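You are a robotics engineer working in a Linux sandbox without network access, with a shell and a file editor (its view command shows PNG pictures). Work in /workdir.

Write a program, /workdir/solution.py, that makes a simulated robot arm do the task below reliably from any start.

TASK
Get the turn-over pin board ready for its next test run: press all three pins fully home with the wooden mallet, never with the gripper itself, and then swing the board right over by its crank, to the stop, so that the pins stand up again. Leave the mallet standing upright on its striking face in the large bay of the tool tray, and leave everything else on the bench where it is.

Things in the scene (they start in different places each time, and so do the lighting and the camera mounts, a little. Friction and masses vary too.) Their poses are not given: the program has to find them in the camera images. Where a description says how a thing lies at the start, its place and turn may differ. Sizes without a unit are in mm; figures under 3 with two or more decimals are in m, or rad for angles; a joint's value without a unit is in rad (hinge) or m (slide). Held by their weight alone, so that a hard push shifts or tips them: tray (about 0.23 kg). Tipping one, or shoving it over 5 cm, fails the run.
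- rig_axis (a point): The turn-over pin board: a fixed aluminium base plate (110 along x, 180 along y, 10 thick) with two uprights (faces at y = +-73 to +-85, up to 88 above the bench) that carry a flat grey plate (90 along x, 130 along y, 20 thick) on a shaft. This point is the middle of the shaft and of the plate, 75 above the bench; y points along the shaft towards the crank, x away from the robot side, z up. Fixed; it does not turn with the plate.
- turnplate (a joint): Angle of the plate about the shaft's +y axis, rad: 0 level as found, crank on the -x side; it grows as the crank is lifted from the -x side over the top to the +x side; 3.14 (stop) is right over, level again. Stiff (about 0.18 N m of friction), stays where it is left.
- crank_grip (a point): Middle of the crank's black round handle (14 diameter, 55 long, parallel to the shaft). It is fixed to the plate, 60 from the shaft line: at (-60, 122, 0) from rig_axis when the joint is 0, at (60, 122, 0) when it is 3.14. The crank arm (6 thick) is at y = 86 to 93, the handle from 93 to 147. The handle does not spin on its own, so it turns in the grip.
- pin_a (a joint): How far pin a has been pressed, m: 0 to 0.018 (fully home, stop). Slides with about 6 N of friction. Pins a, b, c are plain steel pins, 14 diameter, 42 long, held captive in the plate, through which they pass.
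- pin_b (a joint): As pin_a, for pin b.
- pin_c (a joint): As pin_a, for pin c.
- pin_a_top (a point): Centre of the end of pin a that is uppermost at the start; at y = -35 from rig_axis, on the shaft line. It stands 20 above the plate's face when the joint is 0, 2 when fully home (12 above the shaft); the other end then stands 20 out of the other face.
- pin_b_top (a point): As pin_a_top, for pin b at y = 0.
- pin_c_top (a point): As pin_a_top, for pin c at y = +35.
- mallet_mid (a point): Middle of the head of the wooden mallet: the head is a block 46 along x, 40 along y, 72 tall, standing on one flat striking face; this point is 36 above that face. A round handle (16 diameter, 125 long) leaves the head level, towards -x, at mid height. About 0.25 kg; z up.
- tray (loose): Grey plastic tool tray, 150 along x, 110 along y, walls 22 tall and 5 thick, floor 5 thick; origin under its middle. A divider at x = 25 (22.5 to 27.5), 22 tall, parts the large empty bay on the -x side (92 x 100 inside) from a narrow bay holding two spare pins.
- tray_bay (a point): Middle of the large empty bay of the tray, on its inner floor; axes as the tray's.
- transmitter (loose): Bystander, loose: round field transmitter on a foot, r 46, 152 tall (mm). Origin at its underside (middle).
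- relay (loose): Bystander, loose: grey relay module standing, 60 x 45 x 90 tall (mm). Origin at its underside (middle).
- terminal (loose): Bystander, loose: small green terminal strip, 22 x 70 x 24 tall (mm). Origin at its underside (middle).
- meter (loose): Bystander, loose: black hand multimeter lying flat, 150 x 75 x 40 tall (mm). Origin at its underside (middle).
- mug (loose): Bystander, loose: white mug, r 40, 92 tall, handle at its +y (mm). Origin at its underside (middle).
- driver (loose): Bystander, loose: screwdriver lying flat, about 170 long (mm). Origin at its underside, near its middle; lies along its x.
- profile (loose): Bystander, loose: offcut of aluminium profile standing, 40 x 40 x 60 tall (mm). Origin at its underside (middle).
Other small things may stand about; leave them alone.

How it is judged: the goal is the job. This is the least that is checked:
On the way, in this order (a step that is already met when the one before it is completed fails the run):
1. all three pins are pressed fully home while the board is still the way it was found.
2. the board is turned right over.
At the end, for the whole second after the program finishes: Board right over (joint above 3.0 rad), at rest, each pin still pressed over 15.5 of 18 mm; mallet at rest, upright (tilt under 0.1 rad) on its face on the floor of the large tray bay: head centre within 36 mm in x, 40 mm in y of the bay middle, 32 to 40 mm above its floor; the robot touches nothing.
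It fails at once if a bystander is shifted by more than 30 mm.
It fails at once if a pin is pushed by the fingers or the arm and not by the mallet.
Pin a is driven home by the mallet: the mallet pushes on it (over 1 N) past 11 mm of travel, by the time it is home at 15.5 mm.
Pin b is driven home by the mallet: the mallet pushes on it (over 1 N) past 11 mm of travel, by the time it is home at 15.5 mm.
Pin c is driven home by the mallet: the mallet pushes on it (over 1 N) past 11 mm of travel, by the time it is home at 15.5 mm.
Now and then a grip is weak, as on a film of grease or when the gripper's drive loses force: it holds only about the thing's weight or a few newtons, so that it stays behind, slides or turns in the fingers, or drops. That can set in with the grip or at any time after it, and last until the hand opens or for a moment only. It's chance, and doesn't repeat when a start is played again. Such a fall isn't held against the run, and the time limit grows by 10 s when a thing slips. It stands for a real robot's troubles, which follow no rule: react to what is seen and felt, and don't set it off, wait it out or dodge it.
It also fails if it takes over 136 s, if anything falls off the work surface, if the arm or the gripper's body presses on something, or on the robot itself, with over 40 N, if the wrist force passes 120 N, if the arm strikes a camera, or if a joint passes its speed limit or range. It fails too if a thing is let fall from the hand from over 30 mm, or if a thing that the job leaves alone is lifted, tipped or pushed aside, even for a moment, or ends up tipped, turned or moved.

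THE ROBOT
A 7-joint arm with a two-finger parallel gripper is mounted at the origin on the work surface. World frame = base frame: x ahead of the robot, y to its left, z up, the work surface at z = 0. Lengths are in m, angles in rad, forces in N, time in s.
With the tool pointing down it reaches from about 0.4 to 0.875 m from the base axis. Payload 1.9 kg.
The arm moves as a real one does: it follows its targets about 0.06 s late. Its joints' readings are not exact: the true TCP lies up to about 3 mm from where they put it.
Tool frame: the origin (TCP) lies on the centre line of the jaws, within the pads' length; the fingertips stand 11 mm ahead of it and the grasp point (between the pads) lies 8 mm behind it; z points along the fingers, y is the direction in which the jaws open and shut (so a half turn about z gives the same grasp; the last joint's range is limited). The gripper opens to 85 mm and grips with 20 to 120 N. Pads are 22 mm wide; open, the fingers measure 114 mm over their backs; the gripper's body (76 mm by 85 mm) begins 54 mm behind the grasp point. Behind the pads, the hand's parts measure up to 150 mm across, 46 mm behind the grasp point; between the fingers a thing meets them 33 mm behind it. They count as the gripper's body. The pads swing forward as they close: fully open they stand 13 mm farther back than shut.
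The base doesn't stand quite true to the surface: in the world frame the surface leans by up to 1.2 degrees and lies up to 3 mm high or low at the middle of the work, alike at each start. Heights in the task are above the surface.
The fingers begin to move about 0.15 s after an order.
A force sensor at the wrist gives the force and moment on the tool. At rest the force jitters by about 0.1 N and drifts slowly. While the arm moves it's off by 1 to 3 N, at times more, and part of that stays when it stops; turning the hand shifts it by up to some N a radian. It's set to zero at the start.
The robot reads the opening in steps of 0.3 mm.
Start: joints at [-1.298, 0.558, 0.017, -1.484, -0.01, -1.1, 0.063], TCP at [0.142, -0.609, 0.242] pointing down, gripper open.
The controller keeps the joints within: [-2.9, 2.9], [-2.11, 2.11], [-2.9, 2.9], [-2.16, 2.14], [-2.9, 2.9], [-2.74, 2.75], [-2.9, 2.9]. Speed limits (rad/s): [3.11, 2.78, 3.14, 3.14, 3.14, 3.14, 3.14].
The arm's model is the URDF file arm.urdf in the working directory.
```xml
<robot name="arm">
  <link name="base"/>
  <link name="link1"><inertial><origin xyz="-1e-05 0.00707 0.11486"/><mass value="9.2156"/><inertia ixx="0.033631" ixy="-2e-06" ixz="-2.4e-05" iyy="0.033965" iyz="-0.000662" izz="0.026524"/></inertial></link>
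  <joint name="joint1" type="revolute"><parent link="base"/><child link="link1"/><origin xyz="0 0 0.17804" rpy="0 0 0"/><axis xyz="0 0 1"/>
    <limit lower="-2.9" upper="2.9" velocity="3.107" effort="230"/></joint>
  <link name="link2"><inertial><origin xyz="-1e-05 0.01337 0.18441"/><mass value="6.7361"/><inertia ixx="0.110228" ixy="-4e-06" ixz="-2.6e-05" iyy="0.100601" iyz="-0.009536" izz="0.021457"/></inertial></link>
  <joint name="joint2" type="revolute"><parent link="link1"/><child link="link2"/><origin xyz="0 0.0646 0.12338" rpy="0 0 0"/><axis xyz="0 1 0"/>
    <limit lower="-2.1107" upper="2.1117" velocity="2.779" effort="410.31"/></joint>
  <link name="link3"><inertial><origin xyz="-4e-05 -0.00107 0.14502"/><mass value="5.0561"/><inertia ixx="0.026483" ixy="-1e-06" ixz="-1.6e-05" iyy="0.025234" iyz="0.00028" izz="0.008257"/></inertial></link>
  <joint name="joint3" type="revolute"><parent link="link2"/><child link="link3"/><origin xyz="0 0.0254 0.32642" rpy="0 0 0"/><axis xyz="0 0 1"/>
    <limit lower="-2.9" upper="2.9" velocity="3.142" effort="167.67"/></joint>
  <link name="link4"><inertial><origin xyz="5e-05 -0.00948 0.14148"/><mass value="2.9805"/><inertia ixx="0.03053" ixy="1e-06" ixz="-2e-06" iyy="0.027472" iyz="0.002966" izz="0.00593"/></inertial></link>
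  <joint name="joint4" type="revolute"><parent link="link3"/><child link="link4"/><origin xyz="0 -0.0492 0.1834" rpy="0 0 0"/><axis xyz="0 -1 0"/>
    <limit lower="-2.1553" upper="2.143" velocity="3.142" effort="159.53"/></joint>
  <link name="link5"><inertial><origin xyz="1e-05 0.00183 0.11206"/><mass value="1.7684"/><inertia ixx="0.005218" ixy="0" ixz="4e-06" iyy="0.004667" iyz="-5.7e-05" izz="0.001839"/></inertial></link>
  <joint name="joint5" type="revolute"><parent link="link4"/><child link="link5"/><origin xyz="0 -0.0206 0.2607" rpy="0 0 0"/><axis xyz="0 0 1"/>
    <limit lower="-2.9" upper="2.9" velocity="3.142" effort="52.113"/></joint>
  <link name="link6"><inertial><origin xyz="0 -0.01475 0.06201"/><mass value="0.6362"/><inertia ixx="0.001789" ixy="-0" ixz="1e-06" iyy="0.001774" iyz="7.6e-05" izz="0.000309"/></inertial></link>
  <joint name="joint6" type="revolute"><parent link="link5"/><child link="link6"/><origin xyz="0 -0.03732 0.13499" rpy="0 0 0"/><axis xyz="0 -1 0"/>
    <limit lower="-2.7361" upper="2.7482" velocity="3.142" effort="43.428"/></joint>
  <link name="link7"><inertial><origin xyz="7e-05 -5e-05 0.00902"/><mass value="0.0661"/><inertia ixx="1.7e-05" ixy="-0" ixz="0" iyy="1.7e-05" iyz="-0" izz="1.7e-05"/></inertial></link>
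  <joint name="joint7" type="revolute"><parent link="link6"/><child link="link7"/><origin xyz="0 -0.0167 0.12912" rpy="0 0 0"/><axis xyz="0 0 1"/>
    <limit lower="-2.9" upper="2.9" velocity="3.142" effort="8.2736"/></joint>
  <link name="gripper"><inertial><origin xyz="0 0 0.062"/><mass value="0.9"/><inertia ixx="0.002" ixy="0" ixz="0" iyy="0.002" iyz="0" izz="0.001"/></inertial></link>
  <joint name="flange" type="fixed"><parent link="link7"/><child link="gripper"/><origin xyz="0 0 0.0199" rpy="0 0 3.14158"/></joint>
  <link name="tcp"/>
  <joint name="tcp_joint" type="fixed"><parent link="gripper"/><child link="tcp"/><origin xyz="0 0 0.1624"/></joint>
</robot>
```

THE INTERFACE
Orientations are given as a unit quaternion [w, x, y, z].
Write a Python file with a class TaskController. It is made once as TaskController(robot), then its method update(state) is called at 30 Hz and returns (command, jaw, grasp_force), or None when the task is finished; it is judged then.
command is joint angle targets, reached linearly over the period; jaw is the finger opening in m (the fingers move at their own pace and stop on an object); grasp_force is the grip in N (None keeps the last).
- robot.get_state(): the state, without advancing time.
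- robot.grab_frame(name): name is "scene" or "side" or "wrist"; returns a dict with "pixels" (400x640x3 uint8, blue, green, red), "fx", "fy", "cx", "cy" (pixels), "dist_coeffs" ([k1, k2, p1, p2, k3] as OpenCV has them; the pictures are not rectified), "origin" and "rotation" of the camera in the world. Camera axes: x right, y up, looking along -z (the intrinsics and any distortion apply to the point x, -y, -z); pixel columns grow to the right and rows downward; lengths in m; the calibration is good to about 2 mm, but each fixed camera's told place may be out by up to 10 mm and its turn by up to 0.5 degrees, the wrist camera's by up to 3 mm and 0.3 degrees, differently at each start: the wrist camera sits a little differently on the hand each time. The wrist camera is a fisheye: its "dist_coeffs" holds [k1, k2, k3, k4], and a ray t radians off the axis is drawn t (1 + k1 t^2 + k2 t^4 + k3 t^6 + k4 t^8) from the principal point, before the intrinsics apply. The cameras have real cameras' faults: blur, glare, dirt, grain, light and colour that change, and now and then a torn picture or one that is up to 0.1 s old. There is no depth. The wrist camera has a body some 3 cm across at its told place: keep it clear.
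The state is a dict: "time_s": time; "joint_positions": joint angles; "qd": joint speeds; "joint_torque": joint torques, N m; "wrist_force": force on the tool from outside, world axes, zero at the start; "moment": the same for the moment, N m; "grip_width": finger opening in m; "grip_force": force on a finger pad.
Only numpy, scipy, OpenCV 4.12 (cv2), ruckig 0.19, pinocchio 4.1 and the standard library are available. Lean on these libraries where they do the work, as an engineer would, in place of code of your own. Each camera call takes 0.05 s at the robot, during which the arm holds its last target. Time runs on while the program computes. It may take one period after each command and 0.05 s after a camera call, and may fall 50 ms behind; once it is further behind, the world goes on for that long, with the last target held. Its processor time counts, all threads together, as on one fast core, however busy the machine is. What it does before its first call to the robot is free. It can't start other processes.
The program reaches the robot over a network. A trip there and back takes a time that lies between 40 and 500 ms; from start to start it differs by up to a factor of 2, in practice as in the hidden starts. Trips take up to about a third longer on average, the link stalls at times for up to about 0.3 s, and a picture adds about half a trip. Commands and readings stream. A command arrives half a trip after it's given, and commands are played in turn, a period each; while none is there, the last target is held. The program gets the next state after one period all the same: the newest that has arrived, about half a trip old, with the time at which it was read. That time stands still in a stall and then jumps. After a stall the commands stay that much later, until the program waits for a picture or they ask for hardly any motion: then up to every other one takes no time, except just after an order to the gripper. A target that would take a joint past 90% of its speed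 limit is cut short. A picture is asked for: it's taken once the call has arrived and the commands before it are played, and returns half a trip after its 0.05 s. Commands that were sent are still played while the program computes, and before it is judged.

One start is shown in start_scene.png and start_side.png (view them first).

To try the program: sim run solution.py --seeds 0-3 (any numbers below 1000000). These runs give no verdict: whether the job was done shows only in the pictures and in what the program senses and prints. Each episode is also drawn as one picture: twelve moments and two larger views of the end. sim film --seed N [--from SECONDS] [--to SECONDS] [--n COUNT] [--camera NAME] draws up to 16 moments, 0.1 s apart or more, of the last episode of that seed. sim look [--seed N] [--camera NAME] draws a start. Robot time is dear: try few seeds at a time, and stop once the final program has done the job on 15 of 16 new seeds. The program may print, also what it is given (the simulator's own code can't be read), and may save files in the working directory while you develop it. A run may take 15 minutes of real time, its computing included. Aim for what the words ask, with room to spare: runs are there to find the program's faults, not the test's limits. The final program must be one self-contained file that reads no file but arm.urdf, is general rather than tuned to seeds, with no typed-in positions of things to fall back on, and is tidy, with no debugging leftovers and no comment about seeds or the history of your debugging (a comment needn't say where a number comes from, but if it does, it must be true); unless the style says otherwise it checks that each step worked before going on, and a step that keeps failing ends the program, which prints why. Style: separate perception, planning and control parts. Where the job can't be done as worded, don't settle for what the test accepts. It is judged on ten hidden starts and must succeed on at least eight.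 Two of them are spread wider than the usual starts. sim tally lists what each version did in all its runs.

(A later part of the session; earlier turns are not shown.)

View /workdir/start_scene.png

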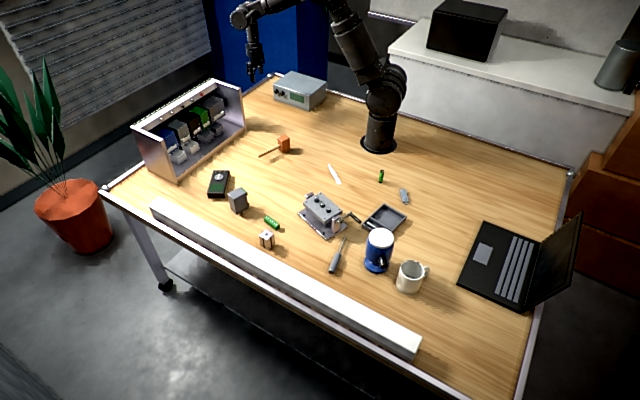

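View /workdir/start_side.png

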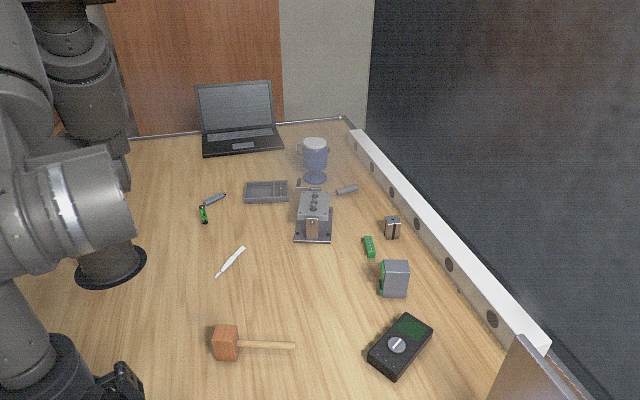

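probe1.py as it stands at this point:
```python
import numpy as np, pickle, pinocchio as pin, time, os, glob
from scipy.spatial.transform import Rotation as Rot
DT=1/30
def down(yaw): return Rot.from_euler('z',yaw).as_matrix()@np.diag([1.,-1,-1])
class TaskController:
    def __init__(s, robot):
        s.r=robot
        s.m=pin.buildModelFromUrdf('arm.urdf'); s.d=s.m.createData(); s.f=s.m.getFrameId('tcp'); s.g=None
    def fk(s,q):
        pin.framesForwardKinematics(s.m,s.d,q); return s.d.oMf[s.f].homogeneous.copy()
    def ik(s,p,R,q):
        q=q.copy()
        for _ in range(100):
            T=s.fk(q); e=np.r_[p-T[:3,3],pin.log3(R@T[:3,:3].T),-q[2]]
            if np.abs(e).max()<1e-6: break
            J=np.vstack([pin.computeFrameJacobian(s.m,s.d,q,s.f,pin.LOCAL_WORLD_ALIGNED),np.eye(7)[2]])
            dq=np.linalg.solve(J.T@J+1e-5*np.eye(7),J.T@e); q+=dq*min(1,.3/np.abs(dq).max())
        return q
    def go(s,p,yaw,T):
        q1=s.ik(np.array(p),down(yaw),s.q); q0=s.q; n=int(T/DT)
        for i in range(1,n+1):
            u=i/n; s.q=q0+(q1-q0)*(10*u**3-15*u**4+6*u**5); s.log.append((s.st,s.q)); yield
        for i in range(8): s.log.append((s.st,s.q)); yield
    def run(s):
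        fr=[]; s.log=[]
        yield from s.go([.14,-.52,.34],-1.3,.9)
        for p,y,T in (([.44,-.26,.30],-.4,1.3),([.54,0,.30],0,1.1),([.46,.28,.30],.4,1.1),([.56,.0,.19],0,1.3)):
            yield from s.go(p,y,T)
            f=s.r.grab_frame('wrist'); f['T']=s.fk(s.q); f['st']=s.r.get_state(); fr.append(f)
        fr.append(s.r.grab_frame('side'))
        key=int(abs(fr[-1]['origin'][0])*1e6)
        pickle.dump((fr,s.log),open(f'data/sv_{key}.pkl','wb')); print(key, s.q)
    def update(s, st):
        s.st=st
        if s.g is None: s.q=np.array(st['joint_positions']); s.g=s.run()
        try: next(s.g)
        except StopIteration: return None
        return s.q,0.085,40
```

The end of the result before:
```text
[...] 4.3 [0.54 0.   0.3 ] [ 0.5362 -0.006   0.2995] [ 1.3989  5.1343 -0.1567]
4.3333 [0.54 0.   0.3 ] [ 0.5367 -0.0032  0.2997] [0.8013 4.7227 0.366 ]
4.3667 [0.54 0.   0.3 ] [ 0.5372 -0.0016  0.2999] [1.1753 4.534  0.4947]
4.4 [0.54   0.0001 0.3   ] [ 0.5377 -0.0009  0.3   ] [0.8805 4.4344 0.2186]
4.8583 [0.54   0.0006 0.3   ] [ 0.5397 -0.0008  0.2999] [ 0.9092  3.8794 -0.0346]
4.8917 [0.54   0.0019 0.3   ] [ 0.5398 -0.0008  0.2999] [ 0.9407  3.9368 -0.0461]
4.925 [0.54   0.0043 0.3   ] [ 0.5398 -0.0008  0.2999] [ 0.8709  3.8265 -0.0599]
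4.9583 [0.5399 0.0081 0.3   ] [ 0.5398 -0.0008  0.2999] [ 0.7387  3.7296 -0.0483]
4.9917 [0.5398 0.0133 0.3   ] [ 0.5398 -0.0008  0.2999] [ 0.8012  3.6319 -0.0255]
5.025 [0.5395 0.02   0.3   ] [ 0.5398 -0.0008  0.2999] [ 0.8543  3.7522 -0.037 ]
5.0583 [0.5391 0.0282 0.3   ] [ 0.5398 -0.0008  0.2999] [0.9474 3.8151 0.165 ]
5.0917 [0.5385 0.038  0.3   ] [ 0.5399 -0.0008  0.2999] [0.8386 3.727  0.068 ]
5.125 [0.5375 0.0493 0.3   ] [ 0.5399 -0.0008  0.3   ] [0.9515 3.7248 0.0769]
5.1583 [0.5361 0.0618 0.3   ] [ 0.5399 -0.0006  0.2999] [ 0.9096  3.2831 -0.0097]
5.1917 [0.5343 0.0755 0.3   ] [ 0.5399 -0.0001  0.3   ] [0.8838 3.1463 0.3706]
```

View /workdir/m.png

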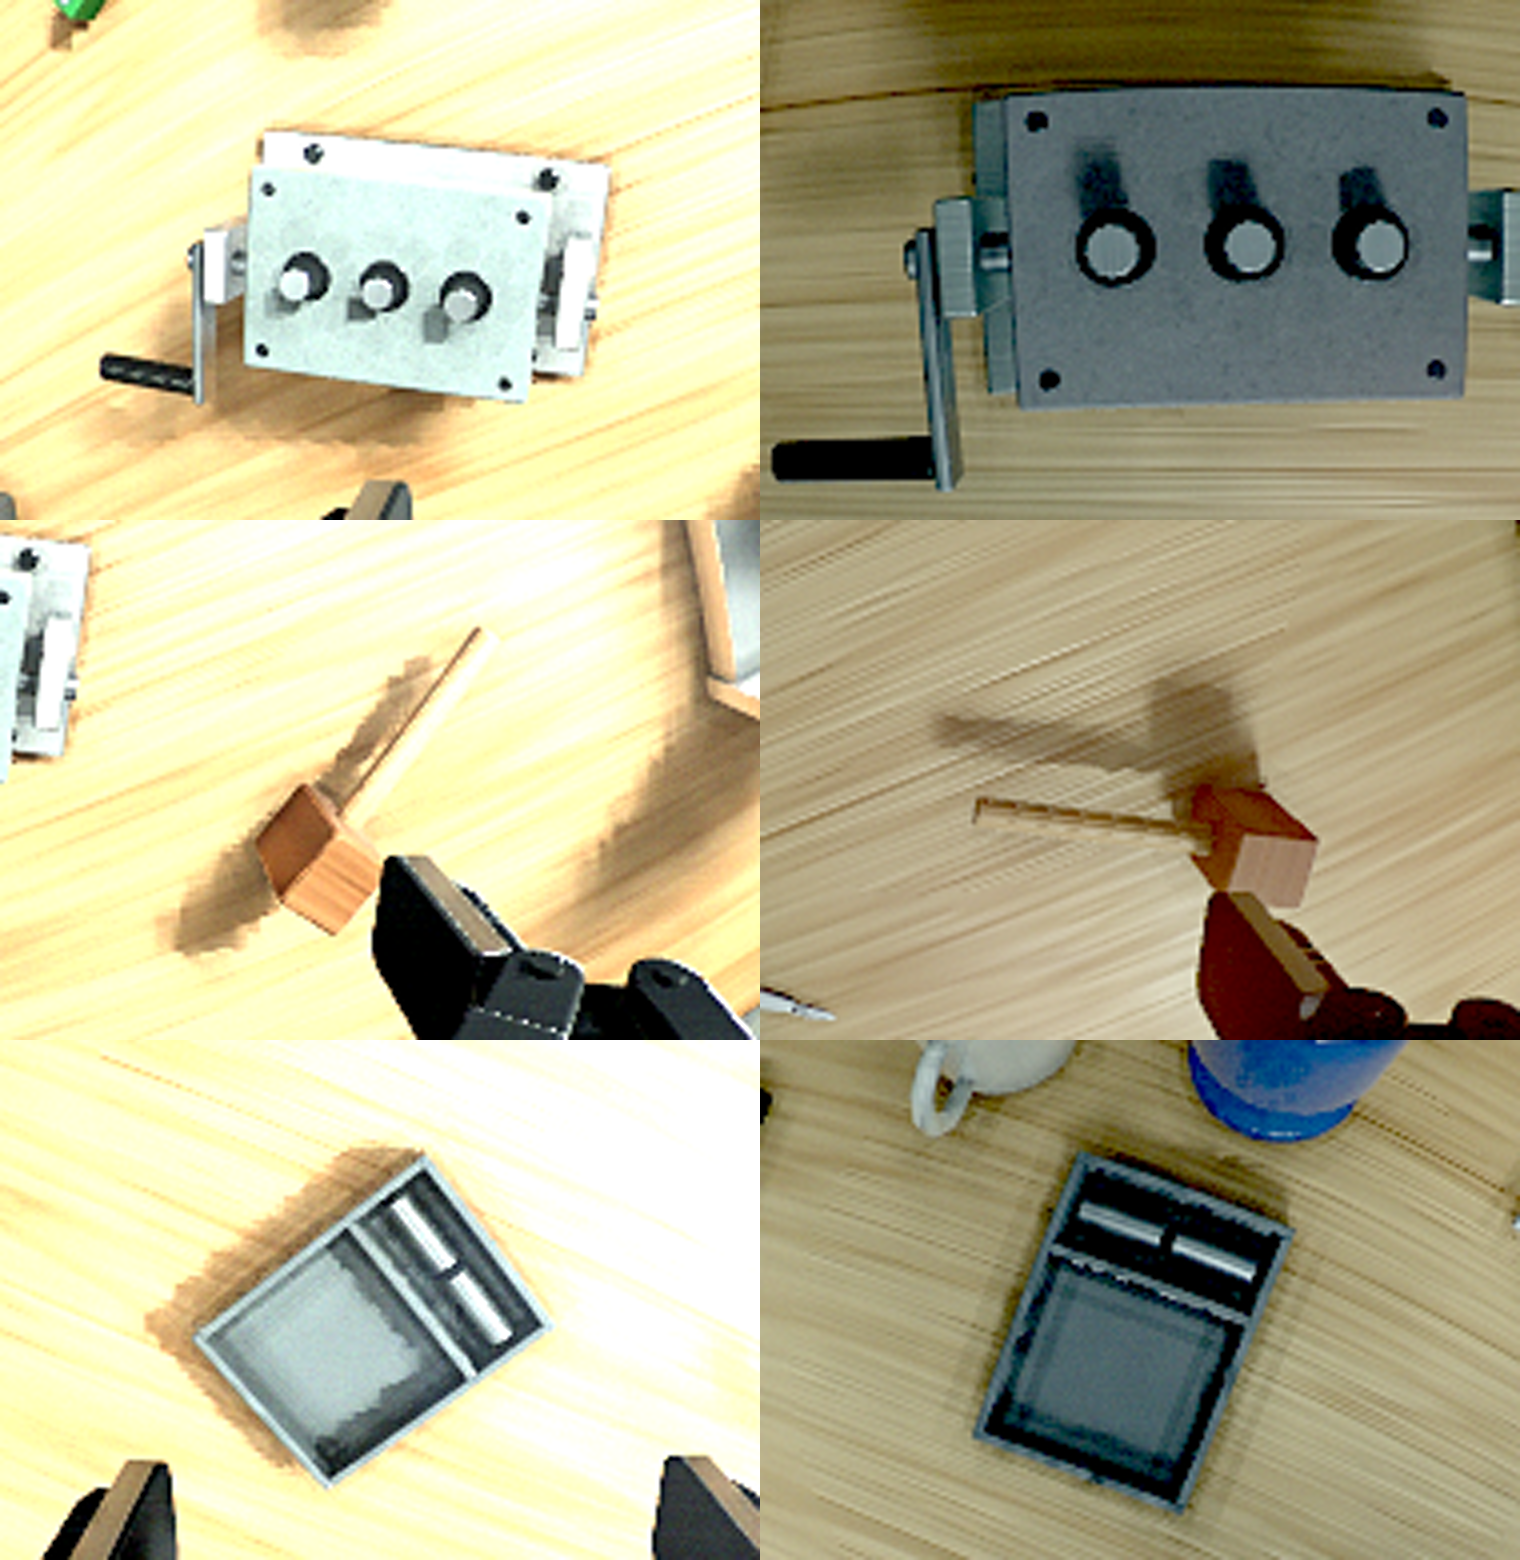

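```bash
cd /workdir; python3 - <<'E'
s=open('probe1.py').read()
s=s.replace("(([.44,-.26,.30],-.4,1.3),([.54,0,.30],0,1.1),([.46,.28,.30],.4,1.1),([.56,.0,.19],0,1.3))","[([.47*np.cos(a),.47*np.sin(a),.32],a,1.1) for a in (-.62,0,.62)]")
s=s.replace("print(key, s.q)","print('KEY',key)")
open('probe1.py','w').write(s)
E
for s in 2 3 5 8 12 14 15 16; do k=$(sim run probe1.py --seeds $s | grep KEY | awk '{print $2}'); mv data/sv_$k.pkl data/s$s.pkl; done; ls data
python3 -c "
import pickle,numpy as np,cv2
rows=[]
for s in (2,3,5,8,12,14,15,16):
    fr,_=pickle.load(open(f'data/s{s}.pkl','rb'))
    rows.append(np.hstack([f['pixels'][:270,40:600] for f in fr[:3]]))
cv2.imwrite('m.png',np.vstack(rows))"
```

View /workdir/m.png

```text
p0.pkl
s0.pkl
s1.pkl
s12.pkl
s14.pkl
s15.pkl
s16.pkl
s2.pkl
s3.pkl
s5.pkl
s8.pkl
```

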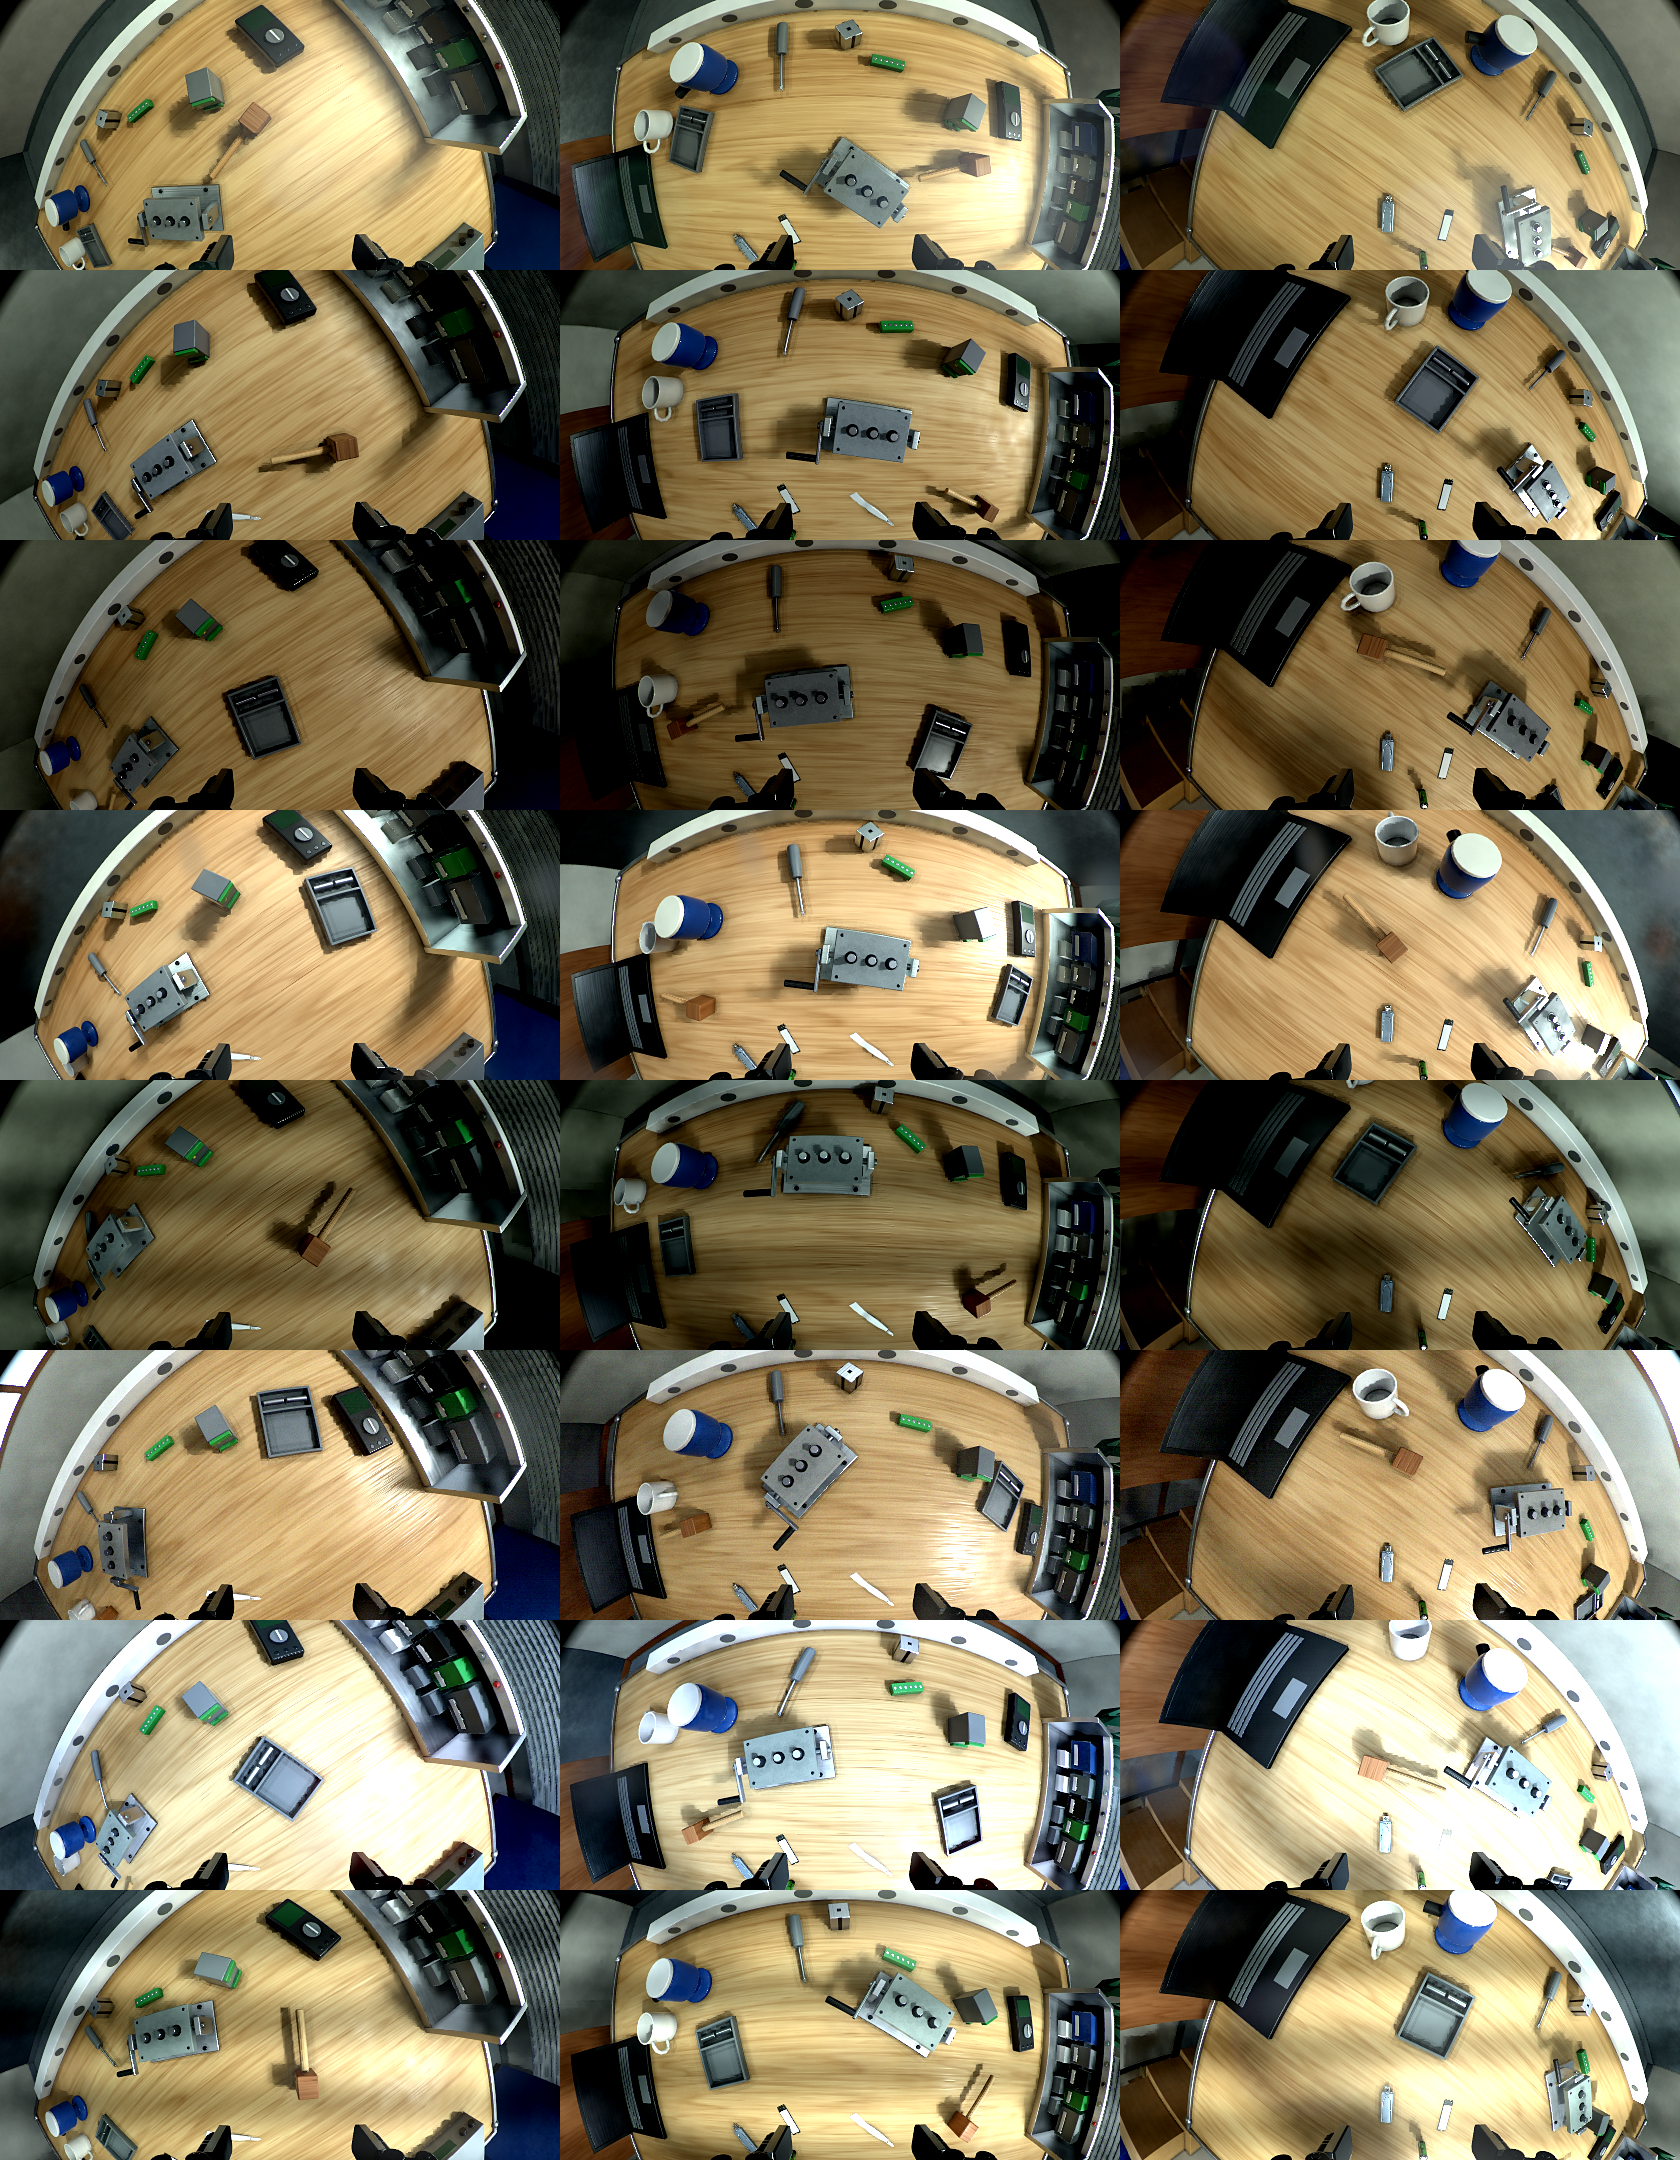

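```bash
cd /workdir; cat > t1.py <<'E'
import pickle,numpy as np,cv2
rows=[]
for s,k in ((0,0),(1,0),(2,0),(3,0),(5,2),(8,2),(12,0),(14,2),(15,2),(15,1)):
    fr,_=pickle.load(open(f'data/s{s}.pkl','rb'))
    im=fr[k]['pixels'][:270,100:540]
    f=cv2.GaussianBlur(im.astype('f4'),(0,0),1.2)
    L=np.log(f+10); a=L[...,2]-L[...,1]; b=L[...,1]-L[...,0]
    ok=(f.max(2)<245)&(a+b>.15)&(a>0)
    a0,b0=np.median(a[ok]),np.median(b[ok]); print(s,a0,b0)
    wood=(a+b)/(a0+b0)
    red=a-a0*np.clip(b/b0,.5,1.5)
    g=lambda x:cv2.cvtColor(np.clip(x*255,0,255).astype('u1'),cv2.COLOR_GRAY2BGR)
    rows.append(np.hstack([im,g(wood*.7),g(red*3+.2)]))
cv2.imwrite('m.png',np.vstack(rows))
E
python3 t1.py
```

View /workdir/m.png

```text
0 0.15722537 0.29845977
1 0.14188504 0.51427794
2 0.14417744 0.40993667
3 0.16922045 0.43650627
5 0.20710635 0.4948399
8 0.18174934 0.35436583
12 0.1547451 0.4986949
14 0.17291307 0.3664353
15 0.08151245 0.24854898
15 0.09017658 0.25854683
```

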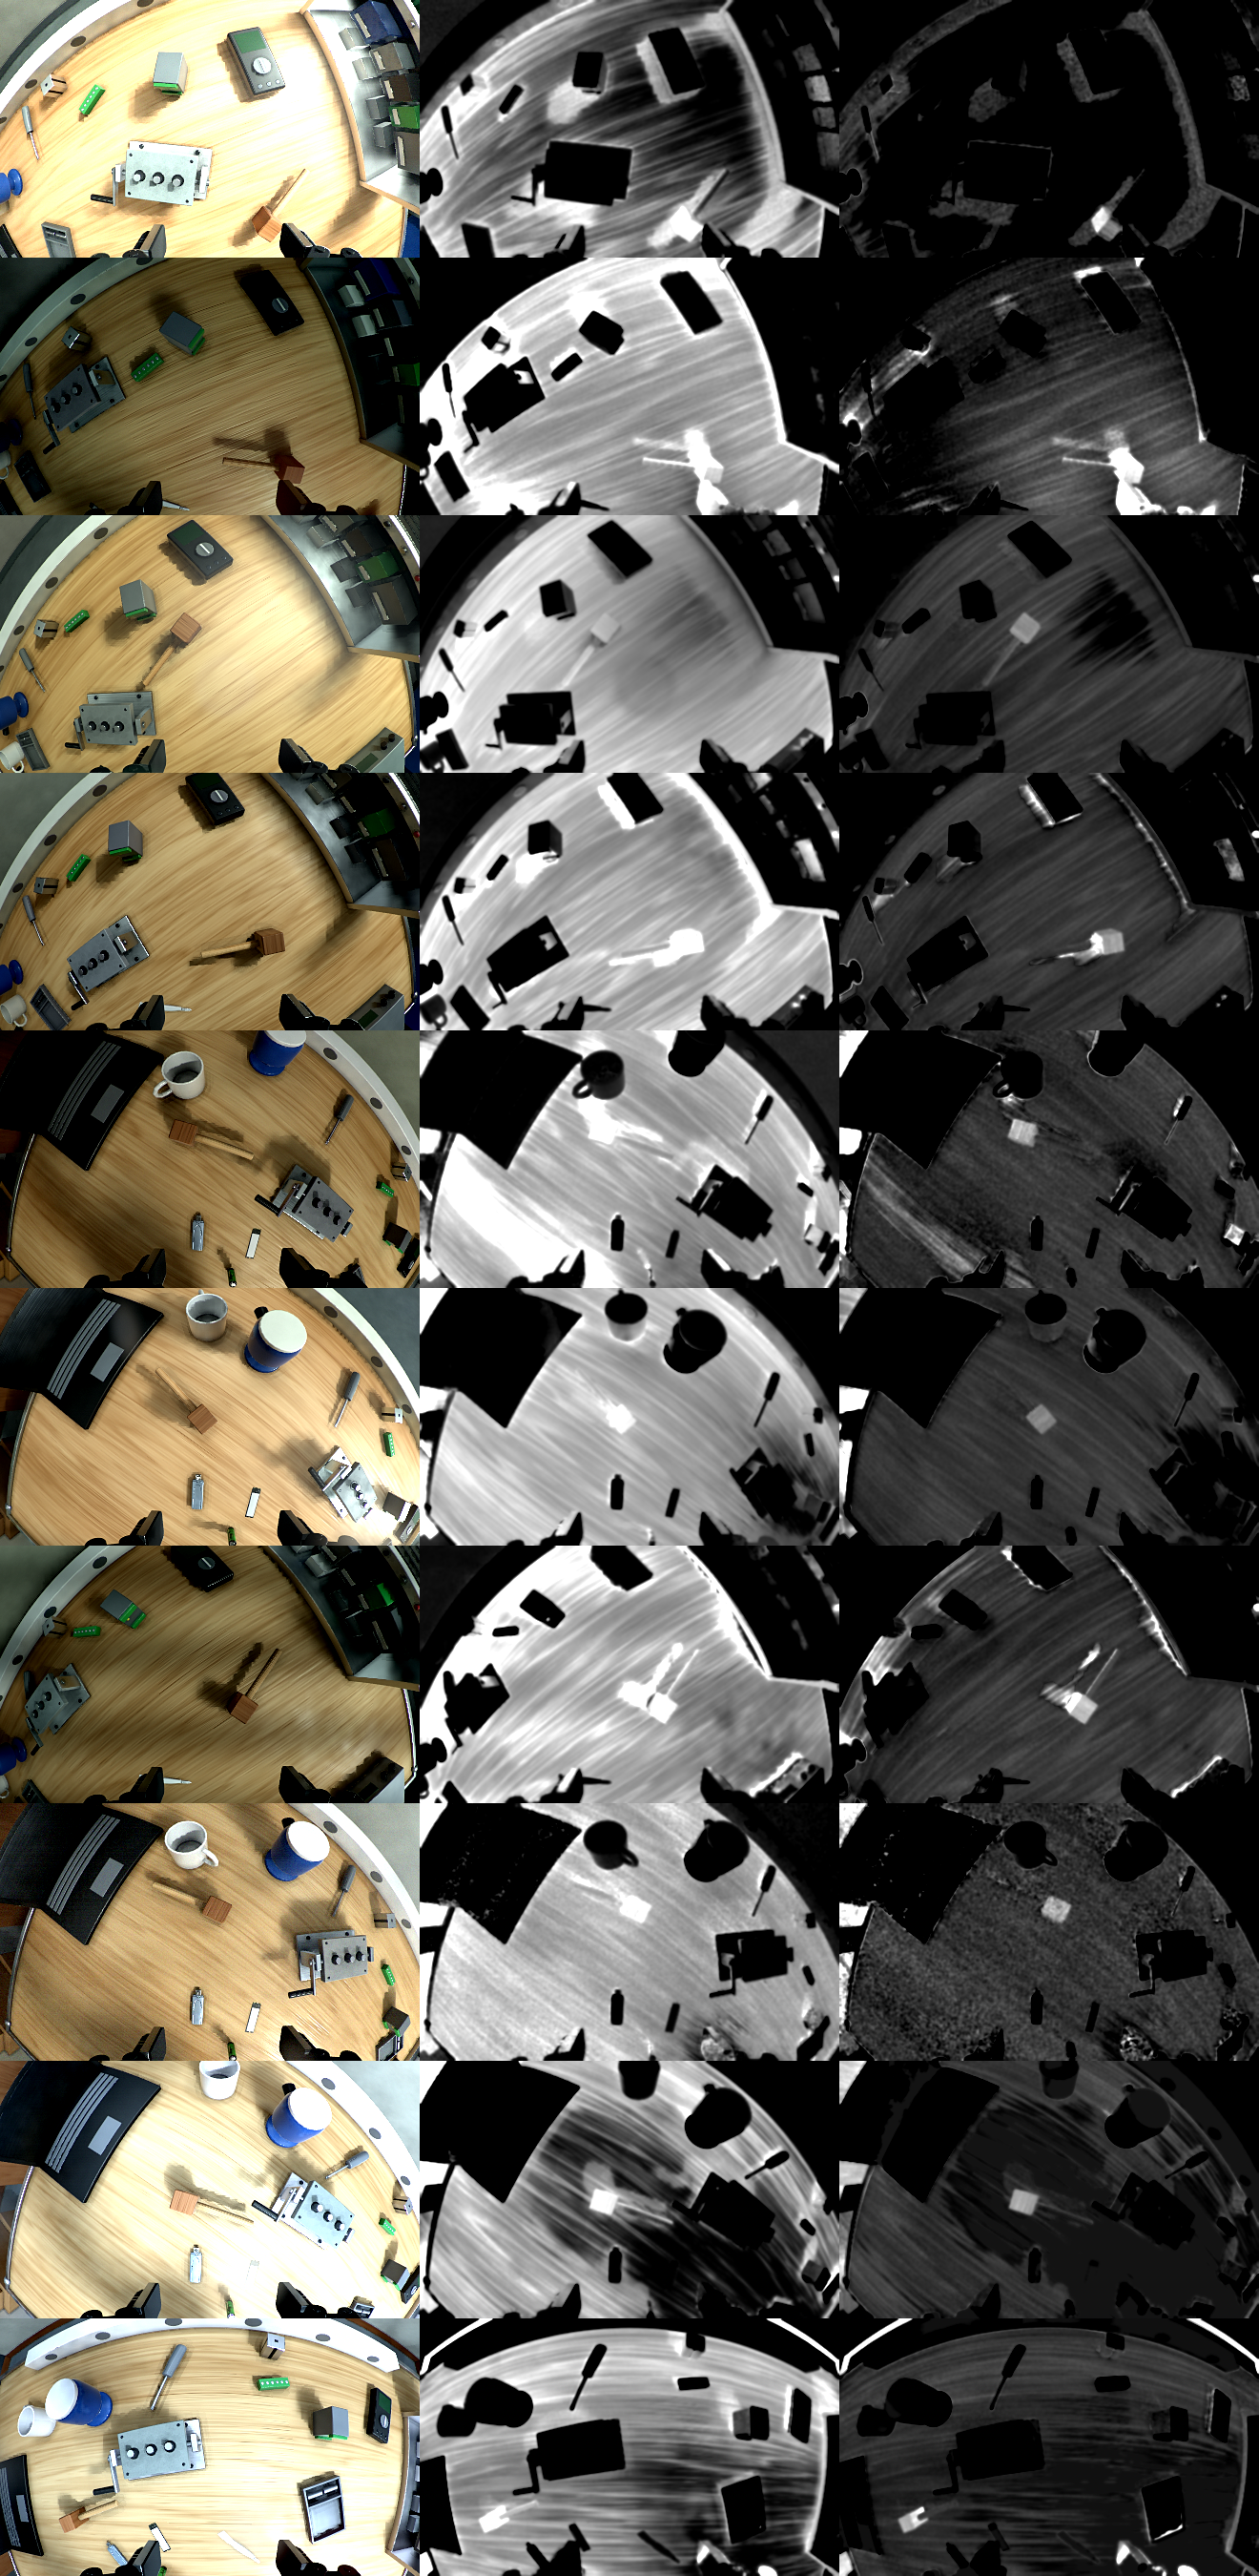

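```bash
cd /workdir; mkdir -p src; cat > src/a_head.py <<'E'
"""Turn-over pin board: press three pins with the mallet, stow the mallet, crank the board over.

The file has four parts: PERCEPTION (edge models fitted to wrist-camera pictures), PLANNING (where
the hand goes), CONTROL (streamed and force-guarded moves) and the TASK sequence that joins them.
Units are m, rad, N and s. Poses are 4 x 4 matrices in the world frame unless named otherwise.
"""
import os
from dataclasses import dataclass

import cv2
import numpy as np
import pinocchio as pin
from ruckig import InputParameter, Ruckig, Trajectory
from scipy.optimize import least_squares
from scipy.spatial.transform import Rotation

cv2.setNumThreads(1)

MM = 1e-3
DT = 1 / 30
UP = np.array([0.0, 0.0, 1.0])

# Pin board, in its own frame: origin on the bench, under the middle of the shaft.
SHAFT_Z = 75 * MM
PLATE_TOP = 85 * MM
PIN_Y = (-35 * MM, 0.0, 35 * MM)
PIN_PROUD = 20 * MM
PIN_TRAVEL = 18 * MM
CRANK_RADIUS = 60 * MM
# Mallet: origin in the middle of the head, handle towards -x.
HEAD_SIZE = np.array([46, 40, 72]) * MM
HEAD_HALF = HEAD_SIZE / 2
HANDLE_END = HEAD_HALF[0] + 125 * MM
# Tray: origin under its middle.
TRAY_RIM = 22 * MM
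BAY_MIDDLE = np.array([-23.75, 0, 5]) * MM


class TaskFailure(Exception):
    """A step could not be completed; the message says why."""


def pose(xyz=(0, 0, 0), yaw=0.0, pitch=0.0, roll=0.0):
    out = np.eye(4)
    out[:3, :3] = pin.rpy.rpyToMatrix(float(roll), float(pitch), float(yaw))
    out[:3, 3] = xyz
    return out


def apply(T, points):
    return np.asarray(points) @ T[:3, :3].T + T[:3, 3]


def shifted(T, offset):
    """T moved by an offset given in world axes."""
    return pose(offset) @ T


def yaw_of(T):
    return np.arctan2(T[1, 0], T[0, 0])


def wrap(angle):
    return (angle + np.pi) % (2 * np.pi) - np.pi


def unit(v):
    return v / (np.linalg.norm(v, axis=-1, keepdims=True) + 1e-12)


E
cat > src/b_view.py <<'E'
# ======================================================================================
# PERCEPTION
# ======================================================================================

# Picture area that the open hand and the lens rim leave free, in pixels.
CLEAR_OF_HAND = np.array([(110, 3), (530, 3), (590, 90), (605, 200), (585, 300), (520, 300), (478, 252),
                          (445, 250), (412, 226), (388, 228), (390, 288), (282, 288), (280, 228), (255, 228),
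                          (228, 255), (192, 260), (160, 310), (60, 310), (35, 200), (50, 90)], np.int32)


class View:
    """One wrist-camera picture with its geometry and the cue images derived from it."""

    def __init__(self, frame):
        self.origin = np.array(frame["origin"], float)
        self.axes = Rotation.from_quat(frame["rotation"], scalar_first=True).as_matrix() * [1, -1, -1]
        self.focal = np.array([frame["fx"], frame["fy"]])
        self.centre = np.array([frame["cx"], frame["cy"]])
        self.distortion = np.array(frame["dist_coeffs"], float)
        self.pixels = frame["pixels"]
        self.clear = cv2.fillPoly(np.zeros(self.pixels.shape[:2], np.float32), [CLEAR_OF_HAND], 1.0)
        self._derive_cues()

    def _derive_cues(self):
        """Colour cues are taken relative to the bench's wood, which cancels exposure and tint."""
        colour = cv2.GaussianBlur(self.pixels.astype(np.float32), (0, 0), 1.0)
        seen = self.clear[::4, ::4] > 0
        floor = 4 + 0.15 * np.median(colour[::4, ::4, 1][seen])
        blue, green, red = cv2.split(np.log(colour + np.float32(floor)))
        rg, gb = red - green, green - blue
        peak = np.maximum(colour[..., 2], colour[..., 1])
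        wood = seen & ((peak < 248) & (rg > 0) & (rg + gb > 0.12))[::4, ::4]
        rg0, gb0 = (np.median(c[::4, ::4][wood]) for c in (rg, gb)) if wood.sum() > 50 else (0.15, 0.35)
        woodness = (rg + gb) / np.float32(rg0 + gb0)
        redness = rg - np.float32(rg0) * np.clip(gb / np.float32(gb0), 0.7, 1.5)
        burnt_out = np.clip((colour[..., 2] - 235) / 12, 0, 1)
        self.foreign = np.clip((0.5 - woodness) / 0.25, 0, 1) * (1 - burnt_out)
        self.red = np.clip(redness / 0.15, 0, 1)
        self.blue = np.clip((-(rg + gb) - 0.3) / 0.2, 0, 1)
        grey = cv2.GaussianBlur(self.pixels.astype(np.float32) @ np.float32([0.4, 0.35, 0.25]), (0, 0), 0.7)
        self.cues = cv2.merge([np.log(grey + np.float32(floor)), 0.35 * np.clip(woodness, -0.3, 1.6),
                               1.5 * np.clip(redness, -0.05, 0.3)])
        self.edges = edge_field(self.cues)

    def project(self, points):
        local = (points - self.origin) @ self.axes
        off_axis = np.hypot(local[..., 0], local[..., 1]) + 1e-12
        t = np.arctan2(off_axis, local[..., 2])
        k, s = self.distortion, t * t
        drawn = t * (1 + s * (k[0] + s * (k[1] + s * (k[2] + s * k[3]))))
        return local[..., :2] * (drawn / off_axis)[..., None] * self.focal + self.centre

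    def project_edges(self, points, tangents):
        """Pixel positions and unit normals of edge samples."""
        uv = self.project(points)
        along = unit(self.project(points + tangents * MM) - uv)
        return uv, along[..., ::-1] * [-1, 1]


def sample(image, uv):
    """Bilinear samples of an image at an (n, 2) or (n, m, 2) array of pixel positions."""
    grid = uv.astype(np.float32)
    if uv.ndim == 2:
        return cv2.remap(image, grid[None], None, cv2.INTER_LINEAR)[0]
    return cv2.remap(image, grid, None, cv2.INTER_LINEAR)


def edge_field(cues, contrast=0.05):
    """Edge strength, saturating at 1, times (cos, sin) of twice the edge normal's angle."""
    gx = cv2.Scharr(cues, cv2.CV_32F, 1, 0, scale=1 / 32)
    gy = cv2.Scharr(cues, cv2.CV_32F, 0, 1, scale=1 / 32)
    xx, yy, xy = (cv2.transform(p, np.ones((1, 3), np.float32)) for p in (gx * gx, gy * gy, gx * gy))
    scale = 1 / (xx + yy + contrast ** 2)
    return cv2.merge([(xx - yy) * scale, 2 * xy * scale])


def edge_response(field, uv, normals):
    """How well the picture shows an edge with the given normal at each position: -1 to 1."""
    f = sample(field, uv)
    nx, ny = normals[..., 0], normals[..., 1]
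    return f[..., 0] * (nx * nx - ny * ny) + f[..., 1] * 2 * nx * ny


E
cat > t2.py <<'E'
import pickle
exec(open('src/a_head.py').read()+open('src/b_view.py').read())
fr=pickle.load(open('data/s1.pkl','rb'))[0]
v=View(fr[3]); fr2=pickle.load(open('data/s8.pkl','rb'))[0]; v2=View(fr2[1])
out=[]
for v,cx in ((v,.68),(v2,.62)):
    X,Y=np.meshgrid(cx+.1-np.arange(600)/3000,.2-np.arange(1000)/3000,indexing='ij')
    P=np.stack([X,Y,0*X+.085],-1)
    im=cv2.remap(v.pixels,v.project(P).astype('f4'),None,cv2.INTER_CUBIC)
    out.append((255*(im/255)**.6).astype('u1'))
cv2.imwrite('m.png',np.vstack(out))
E
python3 t2.py
```

View /workdir/m.png

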